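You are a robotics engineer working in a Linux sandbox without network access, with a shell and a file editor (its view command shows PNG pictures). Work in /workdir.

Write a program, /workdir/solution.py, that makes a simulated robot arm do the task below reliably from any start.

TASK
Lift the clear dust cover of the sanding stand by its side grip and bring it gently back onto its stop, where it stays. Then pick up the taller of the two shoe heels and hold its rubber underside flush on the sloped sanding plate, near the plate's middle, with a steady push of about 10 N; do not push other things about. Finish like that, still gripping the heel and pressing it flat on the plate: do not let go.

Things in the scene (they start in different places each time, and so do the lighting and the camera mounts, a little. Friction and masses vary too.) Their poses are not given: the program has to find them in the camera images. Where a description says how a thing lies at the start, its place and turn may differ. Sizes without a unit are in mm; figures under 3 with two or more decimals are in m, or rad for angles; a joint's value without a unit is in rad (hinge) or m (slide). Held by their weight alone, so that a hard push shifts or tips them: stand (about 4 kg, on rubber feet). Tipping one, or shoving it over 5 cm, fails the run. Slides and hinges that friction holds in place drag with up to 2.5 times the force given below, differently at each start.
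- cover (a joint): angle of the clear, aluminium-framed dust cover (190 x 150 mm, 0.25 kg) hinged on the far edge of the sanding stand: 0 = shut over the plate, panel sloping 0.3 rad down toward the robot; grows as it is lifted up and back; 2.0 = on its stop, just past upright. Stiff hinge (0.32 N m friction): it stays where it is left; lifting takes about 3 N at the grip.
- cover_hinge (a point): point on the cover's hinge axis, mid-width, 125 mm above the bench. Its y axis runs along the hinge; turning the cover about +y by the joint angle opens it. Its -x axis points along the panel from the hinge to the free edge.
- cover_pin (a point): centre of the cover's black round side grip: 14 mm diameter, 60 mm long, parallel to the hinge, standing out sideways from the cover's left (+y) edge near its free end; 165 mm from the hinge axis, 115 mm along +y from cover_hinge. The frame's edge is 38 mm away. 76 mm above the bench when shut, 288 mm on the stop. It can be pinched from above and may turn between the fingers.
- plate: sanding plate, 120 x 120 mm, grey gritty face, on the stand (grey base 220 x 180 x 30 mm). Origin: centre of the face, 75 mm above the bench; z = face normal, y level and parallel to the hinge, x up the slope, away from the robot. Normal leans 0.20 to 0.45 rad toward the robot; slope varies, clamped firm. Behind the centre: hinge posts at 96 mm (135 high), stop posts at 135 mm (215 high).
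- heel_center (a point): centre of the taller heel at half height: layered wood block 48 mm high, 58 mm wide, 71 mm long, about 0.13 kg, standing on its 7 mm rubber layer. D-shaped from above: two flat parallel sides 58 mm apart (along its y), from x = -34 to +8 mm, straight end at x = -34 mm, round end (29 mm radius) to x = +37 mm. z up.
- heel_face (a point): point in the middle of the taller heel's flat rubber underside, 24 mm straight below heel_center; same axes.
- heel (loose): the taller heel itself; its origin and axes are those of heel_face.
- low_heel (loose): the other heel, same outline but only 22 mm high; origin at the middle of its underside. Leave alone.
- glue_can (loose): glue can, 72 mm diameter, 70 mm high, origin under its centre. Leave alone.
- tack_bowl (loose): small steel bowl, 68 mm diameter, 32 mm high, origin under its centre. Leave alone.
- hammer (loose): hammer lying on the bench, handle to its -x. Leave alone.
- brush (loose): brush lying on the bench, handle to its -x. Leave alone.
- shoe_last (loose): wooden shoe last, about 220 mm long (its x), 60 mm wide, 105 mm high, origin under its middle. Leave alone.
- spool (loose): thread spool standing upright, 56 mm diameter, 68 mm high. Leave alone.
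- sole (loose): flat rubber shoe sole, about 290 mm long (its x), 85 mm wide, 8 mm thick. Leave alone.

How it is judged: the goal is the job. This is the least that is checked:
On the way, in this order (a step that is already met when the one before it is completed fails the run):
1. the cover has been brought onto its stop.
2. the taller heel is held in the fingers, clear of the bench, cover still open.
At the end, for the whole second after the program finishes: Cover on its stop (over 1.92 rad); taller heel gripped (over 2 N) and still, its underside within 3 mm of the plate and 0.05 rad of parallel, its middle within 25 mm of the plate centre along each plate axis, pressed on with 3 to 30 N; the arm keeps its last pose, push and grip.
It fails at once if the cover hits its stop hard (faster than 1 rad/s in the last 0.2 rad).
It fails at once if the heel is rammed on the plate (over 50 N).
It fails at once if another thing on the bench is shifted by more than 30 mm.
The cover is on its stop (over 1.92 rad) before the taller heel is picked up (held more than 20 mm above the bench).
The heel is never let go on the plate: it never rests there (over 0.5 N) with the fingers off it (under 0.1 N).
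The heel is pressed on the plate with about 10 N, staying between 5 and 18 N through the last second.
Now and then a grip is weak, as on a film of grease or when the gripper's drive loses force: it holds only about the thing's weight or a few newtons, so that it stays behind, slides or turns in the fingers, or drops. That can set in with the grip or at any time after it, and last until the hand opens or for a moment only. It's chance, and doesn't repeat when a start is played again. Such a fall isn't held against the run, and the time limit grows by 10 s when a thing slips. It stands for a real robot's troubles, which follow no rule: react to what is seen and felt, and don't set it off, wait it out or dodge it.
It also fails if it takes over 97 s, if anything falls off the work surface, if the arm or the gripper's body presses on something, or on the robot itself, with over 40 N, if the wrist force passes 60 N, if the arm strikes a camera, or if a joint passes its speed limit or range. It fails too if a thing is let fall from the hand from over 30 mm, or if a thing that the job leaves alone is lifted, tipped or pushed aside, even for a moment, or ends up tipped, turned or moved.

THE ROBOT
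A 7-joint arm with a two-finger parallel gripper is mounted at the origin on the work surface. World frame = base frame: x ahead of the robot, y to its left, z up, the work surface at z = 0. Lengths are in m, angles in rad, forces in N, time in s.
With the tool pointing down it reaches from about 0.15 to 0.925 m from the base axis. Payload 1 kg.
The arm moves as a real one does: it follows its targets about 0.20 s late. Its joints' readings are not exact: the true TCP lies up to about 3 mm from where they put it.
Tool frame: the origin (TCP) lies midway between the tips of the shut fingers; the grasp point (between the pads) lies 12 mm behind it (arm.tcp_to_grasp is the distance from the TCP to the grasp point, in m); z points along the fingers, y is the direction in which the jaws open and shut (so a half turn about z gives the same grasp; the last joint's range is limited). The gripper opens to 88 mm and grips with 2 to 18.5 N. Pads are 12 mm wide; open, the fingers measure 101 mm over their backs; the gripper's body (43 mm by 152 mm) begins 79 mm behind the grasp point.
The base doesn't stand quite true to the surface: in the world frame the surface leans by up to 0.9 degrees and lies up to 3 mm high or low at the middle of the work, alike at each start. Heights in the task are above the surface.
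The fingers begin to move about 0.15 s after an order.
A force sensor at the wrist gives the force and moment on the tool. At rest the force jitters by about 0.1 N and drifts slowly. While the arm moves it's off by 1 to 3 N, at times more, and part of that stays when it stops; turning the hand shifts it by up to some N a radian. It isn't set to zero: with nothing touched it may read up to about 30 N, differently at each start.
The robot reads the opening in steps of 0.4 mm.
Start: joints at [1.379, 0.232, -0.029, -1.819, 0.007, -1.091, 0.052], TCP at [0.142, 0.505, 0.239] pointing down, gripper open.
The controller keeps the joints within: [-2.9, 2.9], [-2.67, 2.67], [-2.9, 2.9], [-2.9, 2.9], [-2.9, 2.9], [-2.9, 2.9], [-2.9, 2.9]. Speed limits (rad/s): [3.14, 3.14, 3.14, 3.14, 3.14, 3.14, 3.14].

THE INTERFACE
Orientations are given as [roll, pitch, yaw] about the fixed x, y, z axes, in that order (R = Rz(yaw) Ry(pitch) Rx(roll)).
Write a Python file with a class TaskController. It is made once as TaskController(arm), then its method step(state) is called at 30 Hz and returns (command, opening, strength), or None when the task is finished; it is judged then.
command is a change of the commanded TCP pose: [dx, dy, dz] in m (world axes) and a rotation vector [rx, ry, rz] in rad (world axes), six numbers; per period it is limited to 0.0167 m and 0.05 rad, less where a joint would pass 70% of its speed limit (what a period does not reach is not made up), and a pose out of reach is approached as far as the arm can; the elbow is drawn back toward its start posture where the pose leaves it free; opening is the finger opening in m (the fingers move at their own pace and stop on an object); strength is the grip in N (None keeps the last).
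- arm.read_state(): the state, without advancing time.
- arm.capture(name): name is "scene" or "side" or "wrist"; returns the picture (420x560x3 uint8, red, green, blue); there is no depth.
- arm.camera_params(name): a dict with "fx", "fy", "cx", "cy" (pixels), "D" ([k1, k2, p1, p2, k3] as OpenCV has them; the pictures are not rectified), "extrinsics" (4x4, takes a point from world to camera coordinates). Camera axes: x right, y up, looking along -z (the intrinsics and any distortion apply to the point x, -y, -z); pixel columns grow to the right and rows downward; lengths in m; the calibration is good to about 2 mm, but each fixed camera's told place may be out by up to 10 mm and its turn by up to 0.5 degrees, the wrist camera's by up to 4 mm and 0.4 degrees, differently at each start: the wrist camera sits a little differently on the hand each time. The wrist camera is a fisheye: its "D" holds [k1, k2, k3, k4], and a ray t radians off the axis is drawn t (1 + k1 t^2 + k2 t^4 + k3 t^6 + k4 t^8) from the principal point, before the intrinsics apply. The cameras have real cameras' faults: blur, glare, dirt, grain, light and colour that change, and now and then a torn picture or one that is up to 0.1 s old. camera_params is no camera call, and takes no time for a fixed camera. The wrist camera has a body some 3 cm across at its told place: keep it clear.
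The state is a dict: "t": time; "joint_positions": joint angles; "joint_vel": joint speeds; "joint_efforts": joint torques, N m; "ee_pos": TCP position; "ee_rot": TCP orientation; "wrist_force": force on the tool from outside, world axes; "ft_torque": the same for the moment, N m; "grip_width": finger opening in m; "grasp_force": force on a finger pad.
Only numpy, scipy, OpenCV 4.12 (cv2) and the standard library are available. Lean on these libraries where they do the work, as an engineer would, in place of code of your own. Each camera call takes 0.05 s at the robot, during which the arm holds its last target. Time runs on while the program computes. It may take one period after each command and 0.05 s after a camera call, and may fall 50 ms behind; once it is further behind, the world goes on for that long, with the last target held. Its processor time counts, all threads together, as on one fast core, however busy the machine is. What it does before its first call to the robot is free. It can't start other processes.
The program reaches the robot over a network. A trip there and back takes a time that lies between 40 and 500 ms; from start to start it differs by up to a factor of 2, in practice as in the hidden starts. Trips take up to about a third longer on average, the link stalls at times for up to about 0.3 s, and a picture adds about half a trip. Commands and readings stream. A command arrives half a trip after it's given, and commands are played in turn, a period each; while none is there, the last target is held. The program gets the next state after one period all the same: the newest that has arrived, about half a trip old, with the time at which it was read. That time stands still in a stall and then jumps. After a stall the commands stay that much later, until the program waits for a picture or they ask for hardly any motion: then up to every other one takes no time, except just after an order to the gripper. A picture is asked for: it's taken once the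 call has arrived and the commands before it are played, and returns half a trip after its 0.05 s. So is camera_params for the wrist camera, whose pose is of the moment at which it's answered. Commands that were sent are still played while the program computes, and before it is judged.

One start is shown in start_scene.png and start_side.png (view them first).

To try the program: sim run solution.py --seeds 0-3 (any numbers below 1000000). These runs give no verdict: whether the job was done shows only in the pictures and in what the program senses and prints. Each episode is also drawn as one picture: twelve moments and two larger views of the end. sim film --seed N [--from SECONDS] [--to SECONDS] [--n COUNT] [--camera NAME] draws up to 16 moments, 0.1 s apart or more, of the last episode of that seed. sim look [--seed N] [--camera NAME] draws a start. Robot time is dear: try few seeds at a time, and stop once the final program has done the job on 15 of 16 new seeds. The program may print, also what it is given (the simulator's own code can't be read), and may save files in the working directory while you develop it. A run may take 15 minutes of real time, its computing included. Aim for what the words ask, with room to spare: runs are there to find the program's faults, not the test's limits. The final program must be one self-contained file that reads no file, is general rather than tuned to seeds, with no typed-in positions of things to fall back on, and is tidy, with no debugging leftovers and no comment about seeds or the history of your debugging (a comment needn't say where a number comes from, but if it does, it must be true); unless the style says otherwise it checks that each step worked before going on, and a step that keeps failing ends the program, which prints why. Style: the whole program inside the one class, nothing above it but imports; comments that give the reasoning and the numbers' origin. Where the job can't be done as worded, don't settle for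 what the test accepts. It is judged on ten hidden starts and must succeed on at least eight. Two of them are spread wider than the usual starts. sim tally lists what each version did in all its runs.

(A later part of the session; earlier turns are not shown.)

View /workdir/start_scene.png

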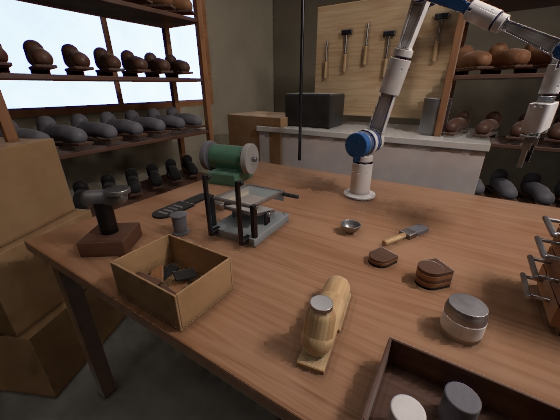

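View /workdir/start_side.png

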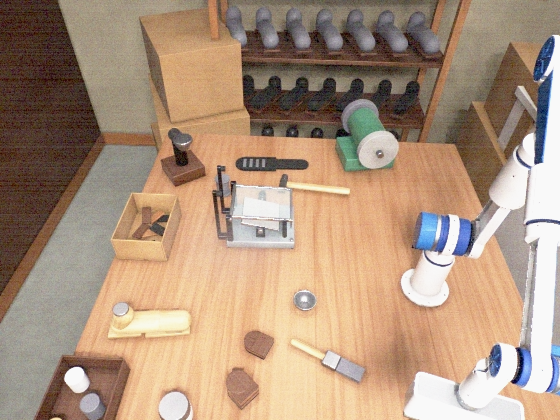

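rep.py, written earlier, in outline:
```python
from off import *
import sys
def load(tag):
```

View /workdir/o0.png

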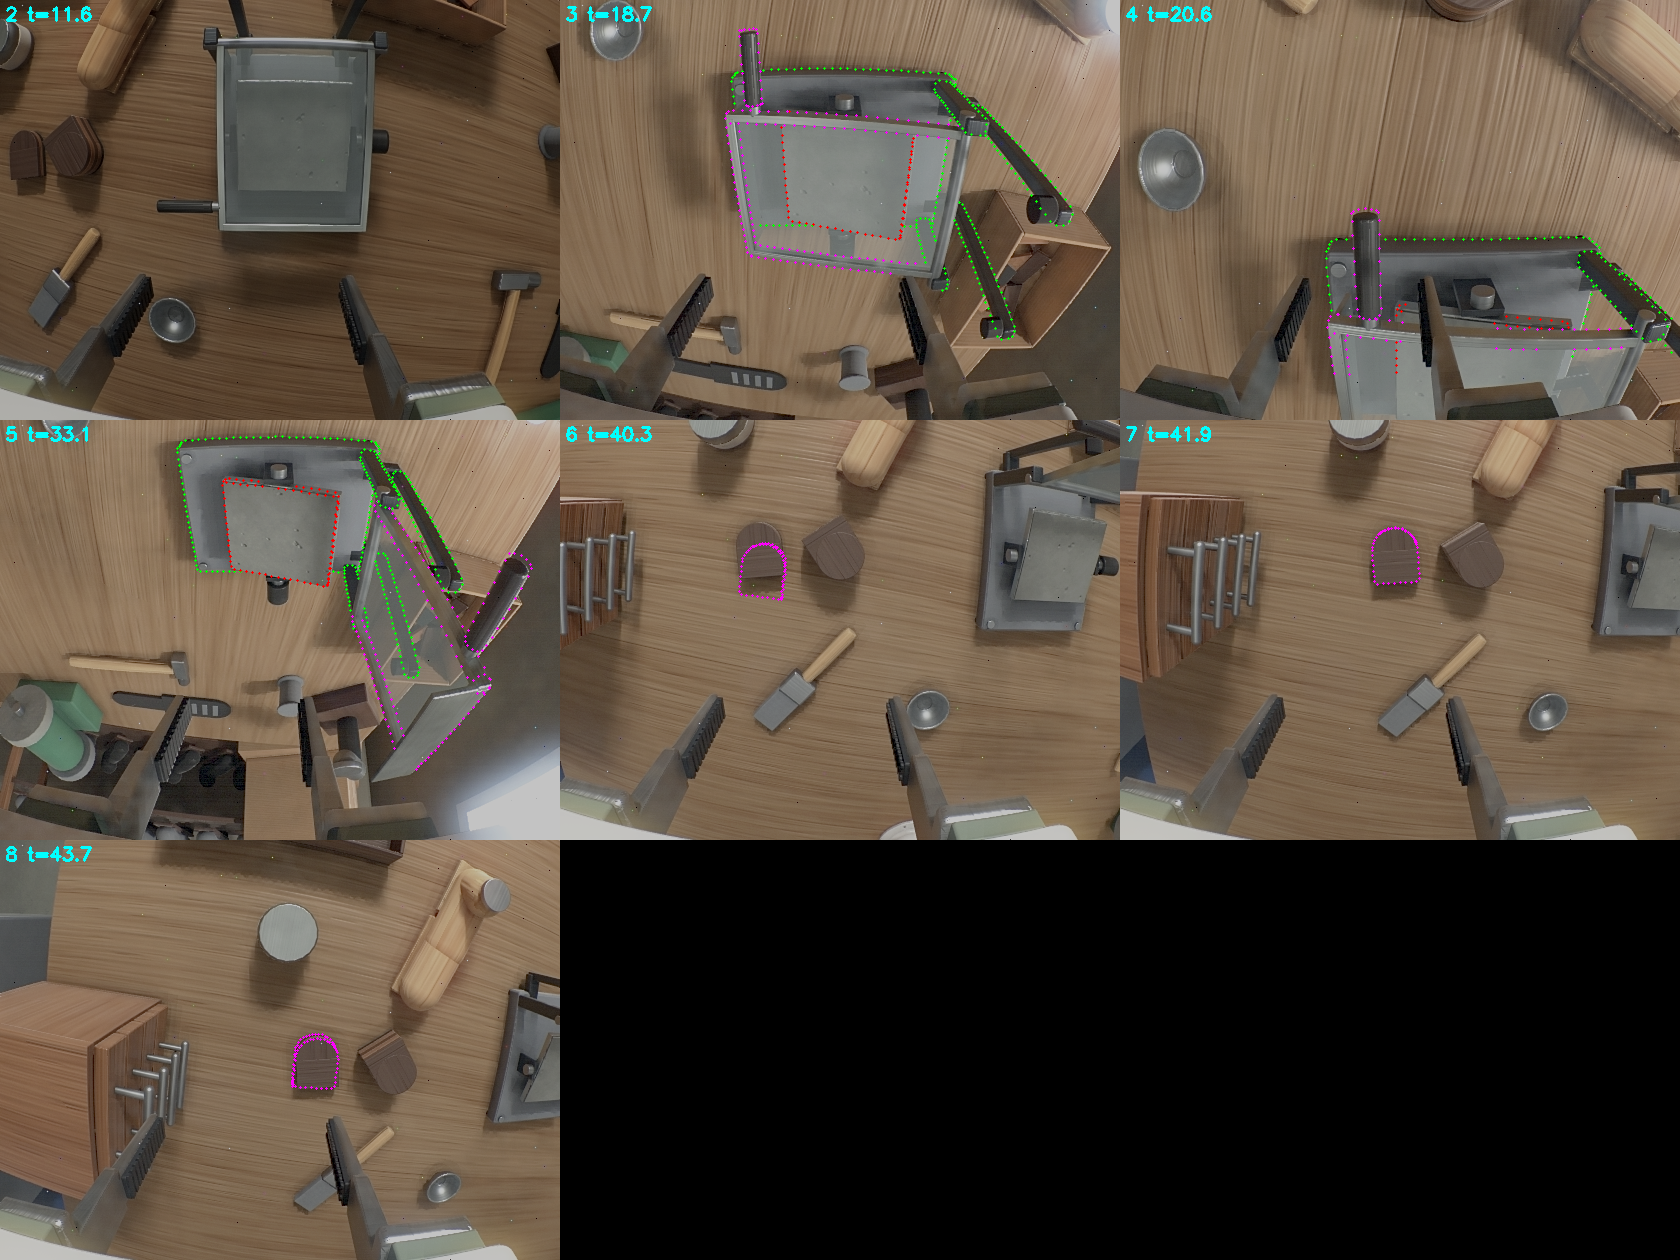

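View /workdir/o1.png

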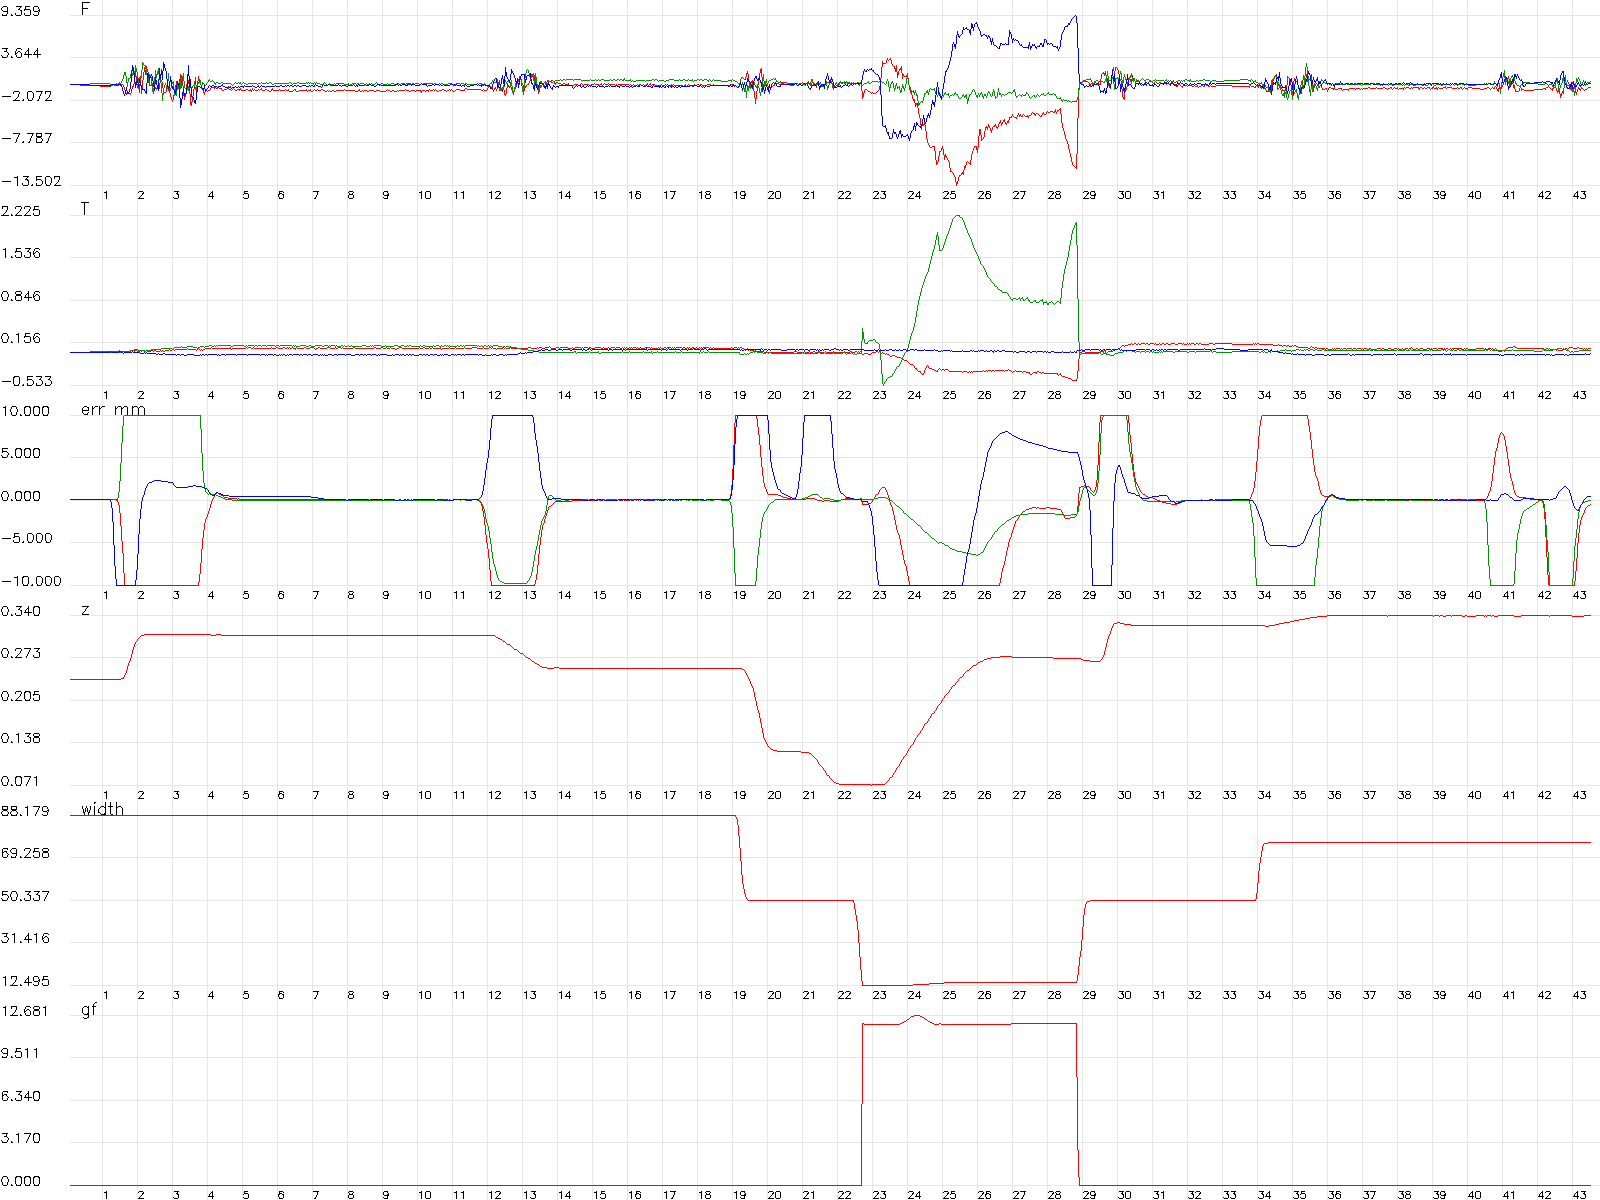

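```bash
cd /workdir; cat > sw.py <<'E'
from rep import *
c,V,d=load(sys.argv[1]);L=d['L']
S=c._stand_parts(d['stand'])['stand'];Si=np.linalg.inv(S)
idx=[i for i,l in enumerate(L) if '_swing_cover' in l[2]];g0=[i for i,l in enumerate(L) if '_grip' in l[2]][0]
F0=np.mean([L[i][0]['wrist_force'] for i in range(g0-3,g0+2)],0);T0=np.mean([L[i][0]['ft_torque'] for i in range(g0-3,g0+2)],0)
A=[];B=[]
for i in range(idx[0]-2,idx[-1]+14):
    st=L[i][0];p=c._apply(Si,st['ee_pos'])+[0,0,.024]-c.HINGE;a=np.arctan2(p[2],-p[0]);F=(st['wrist_force']-F0)@S[:3,:3];T=(st['ft_torque']-T0)@S[:3,:3]
    q=c._apply(Si,L[i][1][:3])+[0,0,.024]-c.HINGE
    if i%4==0: print(f"{st['t']:.2f} ang {a+.3:.3f} cmd {np.arctan2(q[2],-q[0])+.3:.3f} r {np.hypot(p[0],p[2])*1000:.1f} rc {np.hypot(q[0],q[2])*1000:.1f} pull {F@(-np.cos(a),0,np.sin(a)):.1f} res {-F@(np.sin(a),0,np.cos(a)):.1f} Fy {F[1]:.1f} Ty/Fx {T[1]/F[0]:.3f} w {st['grip_width']*1000:.1f} gf {st['grasp_force']:.1f}")
E
python3 sw.py s1_0; python3 - <<'E'
from rep import *
c,V,d=load('s1_0');L=d['L']
x=[l[0] for l in L if 5<l[0]['t']<10];print(np.std([s['joint_vel'] for s in x],0),np.abs([s['joint_vel'] for s in x]).max(0),np.std([s['ee_pos'] for s in x],0)*1000,np.std([s['ft_torque'] for s in x],0),np.std([s['wrist_force'] for s in x],0))
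for l in L[75:120:3]: print(l[0]['t'],(l[0]['ee_pos']-l[1][:3])*1000,l[0]['joint_vel'])
ims=[]
c0,V0=load_survey('data/survey_0.pkl');c1,V1=load_survey('data/survey_1.pkl')
for v in (V[6],V0[5],V1[5],V1[6]):
    ch=v.channels;m=np.median(ch.reshape(-1,3),0)
    ims+=[v.picture[...,::-1]]+[cv2.cvtColor(np.uint8((128+k*(ch[...,i]-m[i])).clip(0,255)),8) for i,k in ((0,130),(1,300),(2,300))]
cv2.imwrite('o0.png',mont(ims,4))
E
```

View /workdir/o0.png

```text
22.82 ang 0.127 cmd 0.128 r 165.5 rc 165.0 pull 0.7 res -2.0 Fy 0.0 Ty/Fx -0.161 w 12.5 gf 12.0
22.96 ang 0.127 cmd 0.136 r 165.5 rc 165.0 pull 1.0 res -2.5 Fy 0.3 Ty/Fx -0.147 w 12.5 gf 12.0
23.09 ang 0.127 cmd 0.165 r 165.5 rc 164.9 pull 1.1 res -1.8 Fy 0.4 Ty/Fx -0.148 w 12.5 gf 12.0
23.23 ang 0.128 cmd 0.216 r 165.5 rc 164.9 pull -0.1 res -0.4 Fy 0.1 Ty/Fx -1.720 w 12.5 gf 12.0
23.36 ang 0.140 cmd 0.286 r 165.5 rc 164.9 pull -1.6 res 5.6 Fy -0.8 Ty/Fx -0.180 w 12.5 gf 12.0
23.49 ang 0.182 cmd 0.359 r 165.5 rc 164.8 pull -2.0 res 7.4 Fy -1.8 Ty/Fx -0.133 w 12.5 gf 12.0
23.62 ang 0.244 cmd 0.433 r 165.5 rc 164.7 pull -1.7 res 6.5 Fy -1.4 Ty/Fx -0.144 w 12.5 gf 12.0
23.76 ang 0.314 cmd 0.506 r 165.5 rc 164.6 pull -1.8 res 6.3 Fy -0.9 Ty/Fx -0.102 w 12.5 gf 12.0
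23.89 ang 0.386 cmd 0.580 r 165.5 rc 164.5 pull -1.6 res 6.7 Fy -0.8 Ty/Fx -0.030 w 12.5 gf 12.1
24.02 ang 0.458 cmd 0.653 r 165.7 rc 164.5 pull -1.2 res 6.9 Fy -0.1 Ty/Fx 1.094 w 12.5 gf 12.4
24.16 ang 0.529 cmd 0.727 r 165.9 rc 164.4 pull 1.1 res 6.2 Fy -0.6 Ty/Fx -0.167 w 12.9 gf 12.6
24.29 ang 0.600 cmd 0.800 r 166.1 rc 164.4 pull 1.4 res 5.8 Fy -1.3 Ty/Fx -0.253 w 12.9 gf 12.7
24.43 ang 0.671 cmd 0.874 r 166.3 rc 164.3 pull 3.6 res 6.8 Fy -1.7 Ty/Fx -0.193 w 12.9 gf 12.5
24.56 ang 0.742 cmd 0.947 r 166.7 rc 164.3 pull 5.5 res 7.2 Fy 0.3 Ty/Fx -0.161 w 12.9 gf 12.3
24.69 ang 0.812 cmd 1.021 r 167.0 rc 164.4 pull 6.2 res 6.9 Fy 0.6 Ty/Fx -0.178 w 13.2 gf 12.1
24.82 ang 0.883 cmd 1.094 r 167.4 rc 164.5 pull 8.8 res 6.8 Fy 0.7 Ty/Fx -0.172 w 13.2 gf 12.0
24.96 ang 0.962 cmd 1.168 r 167.3 rc 164.6 pull 6.2 res 7.2 Fy -0.2 Ty/Fx -0.181 w 13.2 gf 12.0
25.09 ang 1.043 cmd 1.241 r 167.9 rc 164.8 pull 8.4 res 5.2 Fy 0.3 Ty/Fx -0.190 w 13.6 gf 12.0
25.23 ang 1.117 cmd 1.315 r 168.5 rc 165.0 pull 10.8 res 6.5 Fy 0.4 Ty/Fx -0.172 w 13.6 gf 12.0
25.36 ang 1.194 cmd 1.389 r 169.2 rc 165.3 pull 11.8 res 6.9 Fy 0.9 Ty/Fx -0.176 w 13.6 gf 12.0
25.49 ang 1.272 cmd 1.462 r 169.9 rc 165.6 pull 12.5 res 6.8 Fy 0.1 Ty/Fx -0.177 w 13.6 gf 12.0
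25.62 ang 1.351 cmd 1.536 r 170.7 rc 166.0 pull 12.3 res 6.2 Fy 0.0 Ty/Fx -0.185 w 13.6 gf 12.0
25.76 ang 1.429 cmd 1.609 r 171.5 rc 166.3 pull 11.4 res 6.8 Fy 0.4 Ty/Fx -0.176 w 13.6 gf 12.0
25.89 ang 1.505 cmd 1.683 r 172.3 rc 166.7 pull 10.1 res 5.8 Fy 0.7 Ty/Fx -0.193 w 13.6 gf 12.0
26.02 ang 1.579 cmd 1.753 r 173.0 rc 167.0 pull 9.8 res 5.7 Fy -0.0 Ty/Fx -0.192 w 13.6 gf 12.0
26.16 ang 1.653 cmd 1.808 r 173.8 rc 167.2 pull 8.4 res 6.2 Fy -0.7 Ty/Fx -0.183 w 13.6 gf 12.0
26.29 ang 1.724 cmd 1.850 r 174.5 rc 167.4 pull 7.3 res 5.5 Fy -0.5 Ty/Fx -0.201 w 13.6 gf 12.0
26.43 ang 1.784 cmd 1.881 r 175.0 rc 167.6 pull 6.8 res 5.8 Fy -0.7 Ty/Fx -0.185 w 13.6 gf 12.0
26.56 ang 1.831 cmd 1.905 r 175.1 rc 167.7 pull 5.3 res 6.1 Fy -0.7 Ty/Fx -0.174 w 13.6 gf 12.0
26.69 ang 1.868 cmd 1.924 r 175.5 rc 167.9 pull 5.7 res 5.9 Fy -0.8 Ty/Fx -0.176 w 13.6 gf 12.0
26.82 ang 1.896 cmd 1.937 r 175.7 rc 168.0 pull 5.4 res 6.0 Fy -0.6 Ty/Fx -0.174 w 13.6 gf 12.0
26.96 ang 1.919 cmd 1.948 r 175.6 rc 168.1 pull 6.5 res 5.2 Fy -0.6 Ty/Fx -0.187 w 13.6 gf 12.0
27.09 ang 1.935 cmd 1.956 r 175.5 rc 168.3 pull 5.8 res 5.3 Fy -0.6 Ty/Fx -0.190 w 13.6 gf 12.0
27.23 ang 1.947 cmd 1.962 r 175.4 rc 168.5 pull 5.0 res 5.0 Fy -0.9 Ty/Fx -0.196 w 13.6 gf 12.0
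27.36 ang 1.955 cmd 1.968 r 175.3 rc 168.6 pull 4.7 res 5.2 Fy -1.0 Ty/Fx -0.192 w 13.6 gf 12.0
27.49 ang 1.963 cmd 1.974 r 175.3 rc 168.7 pull 5.4 res 5.3 Fy -1.0 Ty/Fx -0.189 w 13.6 gf 12.0
27.62 ang 1.969 cmd 1.980 r 175.2 rc 168.8 pull 5.1 res 5.0 Fy -1.0 Ty/Fx -0.201 w 13.6 gf 12.0
27.76 ang 1.975 cmd 1.986 r 175.2 rc 168.9 pull 4.8 res 5.3 Fy -1.1 Ty/Fx -0.185 w 13.6 gf 12.0
27.89 ang 1.980 cmd 1.992 r 175.2 rc 169.0 pull 4.8 res 4.8 Fy -0.8 Ty/Fx -0.200 w 13.6 gf 12.0
28.02 ang 1.987 cmd 1.998 r 175.1 rc 169.2 pull 5.1 res 4.8 Fy -0.7 Ty/Fx -0.202 w 13.6 gf 12.0
28.16 ang 1.992 cmd 2.004 r 175.0 rc 169.3 pull 4.7 res 4.9 Fy -0.7 Ty/Fx -0.201 w 13.6 gf 12.0
28.29 ang 1.998 cmd 2.010 r 175.0 rc 169.4 pull 4.7 res 4.7 Fy -1.4 Ty/Fx -0.217 w 13.6 gf 12.0
28.43 ang 2.001 cmd 2.016 r 174.9 rc 169.5 pull 6.1 res 7.1 Fy -1.4 Ty/Fx -0.188 w 13.6 gf 12.0
28.56 ang 2.002 cmd 2.021 r 174.9 rc 169.7 pull 6.8 res 9.3 Fy -1.1 Ty/Fx -0.188 w 13.6 gf 12.0
28.69 ang 2.003 cmd 2.021 r 174.8 rc 169.7 pull 7.3 res 11.7 Fy -0.8 Ty/Fx -0.182 w 13.6 gf 12.0
28.82 ang 2.004 cmd 2.021 r 174.8 rc 169.7 pull 7.6 res 13.0 Fy -0.4 Ty/Fx -0.182 w 13.6 gf 12.0
28.96 ang 2.027 cmd 2.021 r 173.9 rc 169.7 pull 0.2 res -0.0 Fy -0.3 Ty/Fx -0.307 w 29.3 gf 0.0
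[0.0258 0.0047 0.0278 0.0035 0.0051 0.001  0.0037] [0.11   0.0194 0.1161 0.0144 0.0201 0.0029 0.0158] [0.0436 0.0164 0.1757] [0.0049 0.0053 0.005 ] [0.0808 0.0819 0.0988]
3.6417 [-22.1135  33.5916   1.6594] [-0.6014  0.2947 -0.0733  0.2481  0.3115  0.0606 -0.3254]
3.7417 [-10.7105  15.3641   1.5449] [-0.4289  0.1671  0.0007  0.1444  0.1743  0.0302 -0.1805]
3.8417 [-5.077   4.3022  1.5212] [-0.2825  0.0551  0.1061  0.0553  0.066   0.0165 -0.0747]
3.9417 [-2.4337  0.9988  1.3554] [-0.1977  0.007   0.163   0.0112  0.0077  0.0126 -0.016 ]
4.0417 [-1.1031  0.7206  0.9249] [-0.1625 -0.0008  0.165   0.0009 -0.0154  0.0069  0.0006]
4.1417 [0.0294 0.6797 0.5279] [-0.1498 -0.0096  0.1589  0.0007 -0.0303  0.0031  0.0212]
4.2417 [0.8215 0.5599 0.829 ] [-0.1435 -0.0273  0.1516 -0.0136 -0.032   0.0032  0.0229]
4.3417 [0.6687 0.3552 0.7376] [-0.1373 -0.0302  0.1463 -0.0241 -0.0318  0.0042  0.0229]
4.4417 [0.3972 0.1841 0.5602] [-0.1329 -0.0269  0.1417 -0.0204 -0.029   0.0009  0.022 ]
4.5417 [0.2601 0.0868 0.486 ] [-0.1287 -0.0265  0.1379 -0.0187 -0.027   0.0006  0.02  ]
4.6417 [0.1853 0.0157 0.4451] [-0.1232 -0.0231  0.1331 -0.0176 -0.0262  0.0002  0.0183]
4.7417 [ 0.1417 -0.0194  0.4165] [-0.1188 -0.0226  0.1287 -0.0168 -0.0231  0.0021  0.0177]
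4.8417 [ 0.1119 -0.0345  0.396 ] [-0.1146 -0.0213  0.1243 -0.0164 -0.0236  0.0009  0.0171]
4.9417 [ 0.1065 -0.0399  0.3914] [-0.1115 -0.0196  0.1204 -0.0144 -0.0202  0.0007  0.0149]
5.0417 [ 0.0967 -0.0416  0.378 ] [-0.1073 -0.0189  0.1157 -0.0138 -0.0201  0.0029  0.0144]
```

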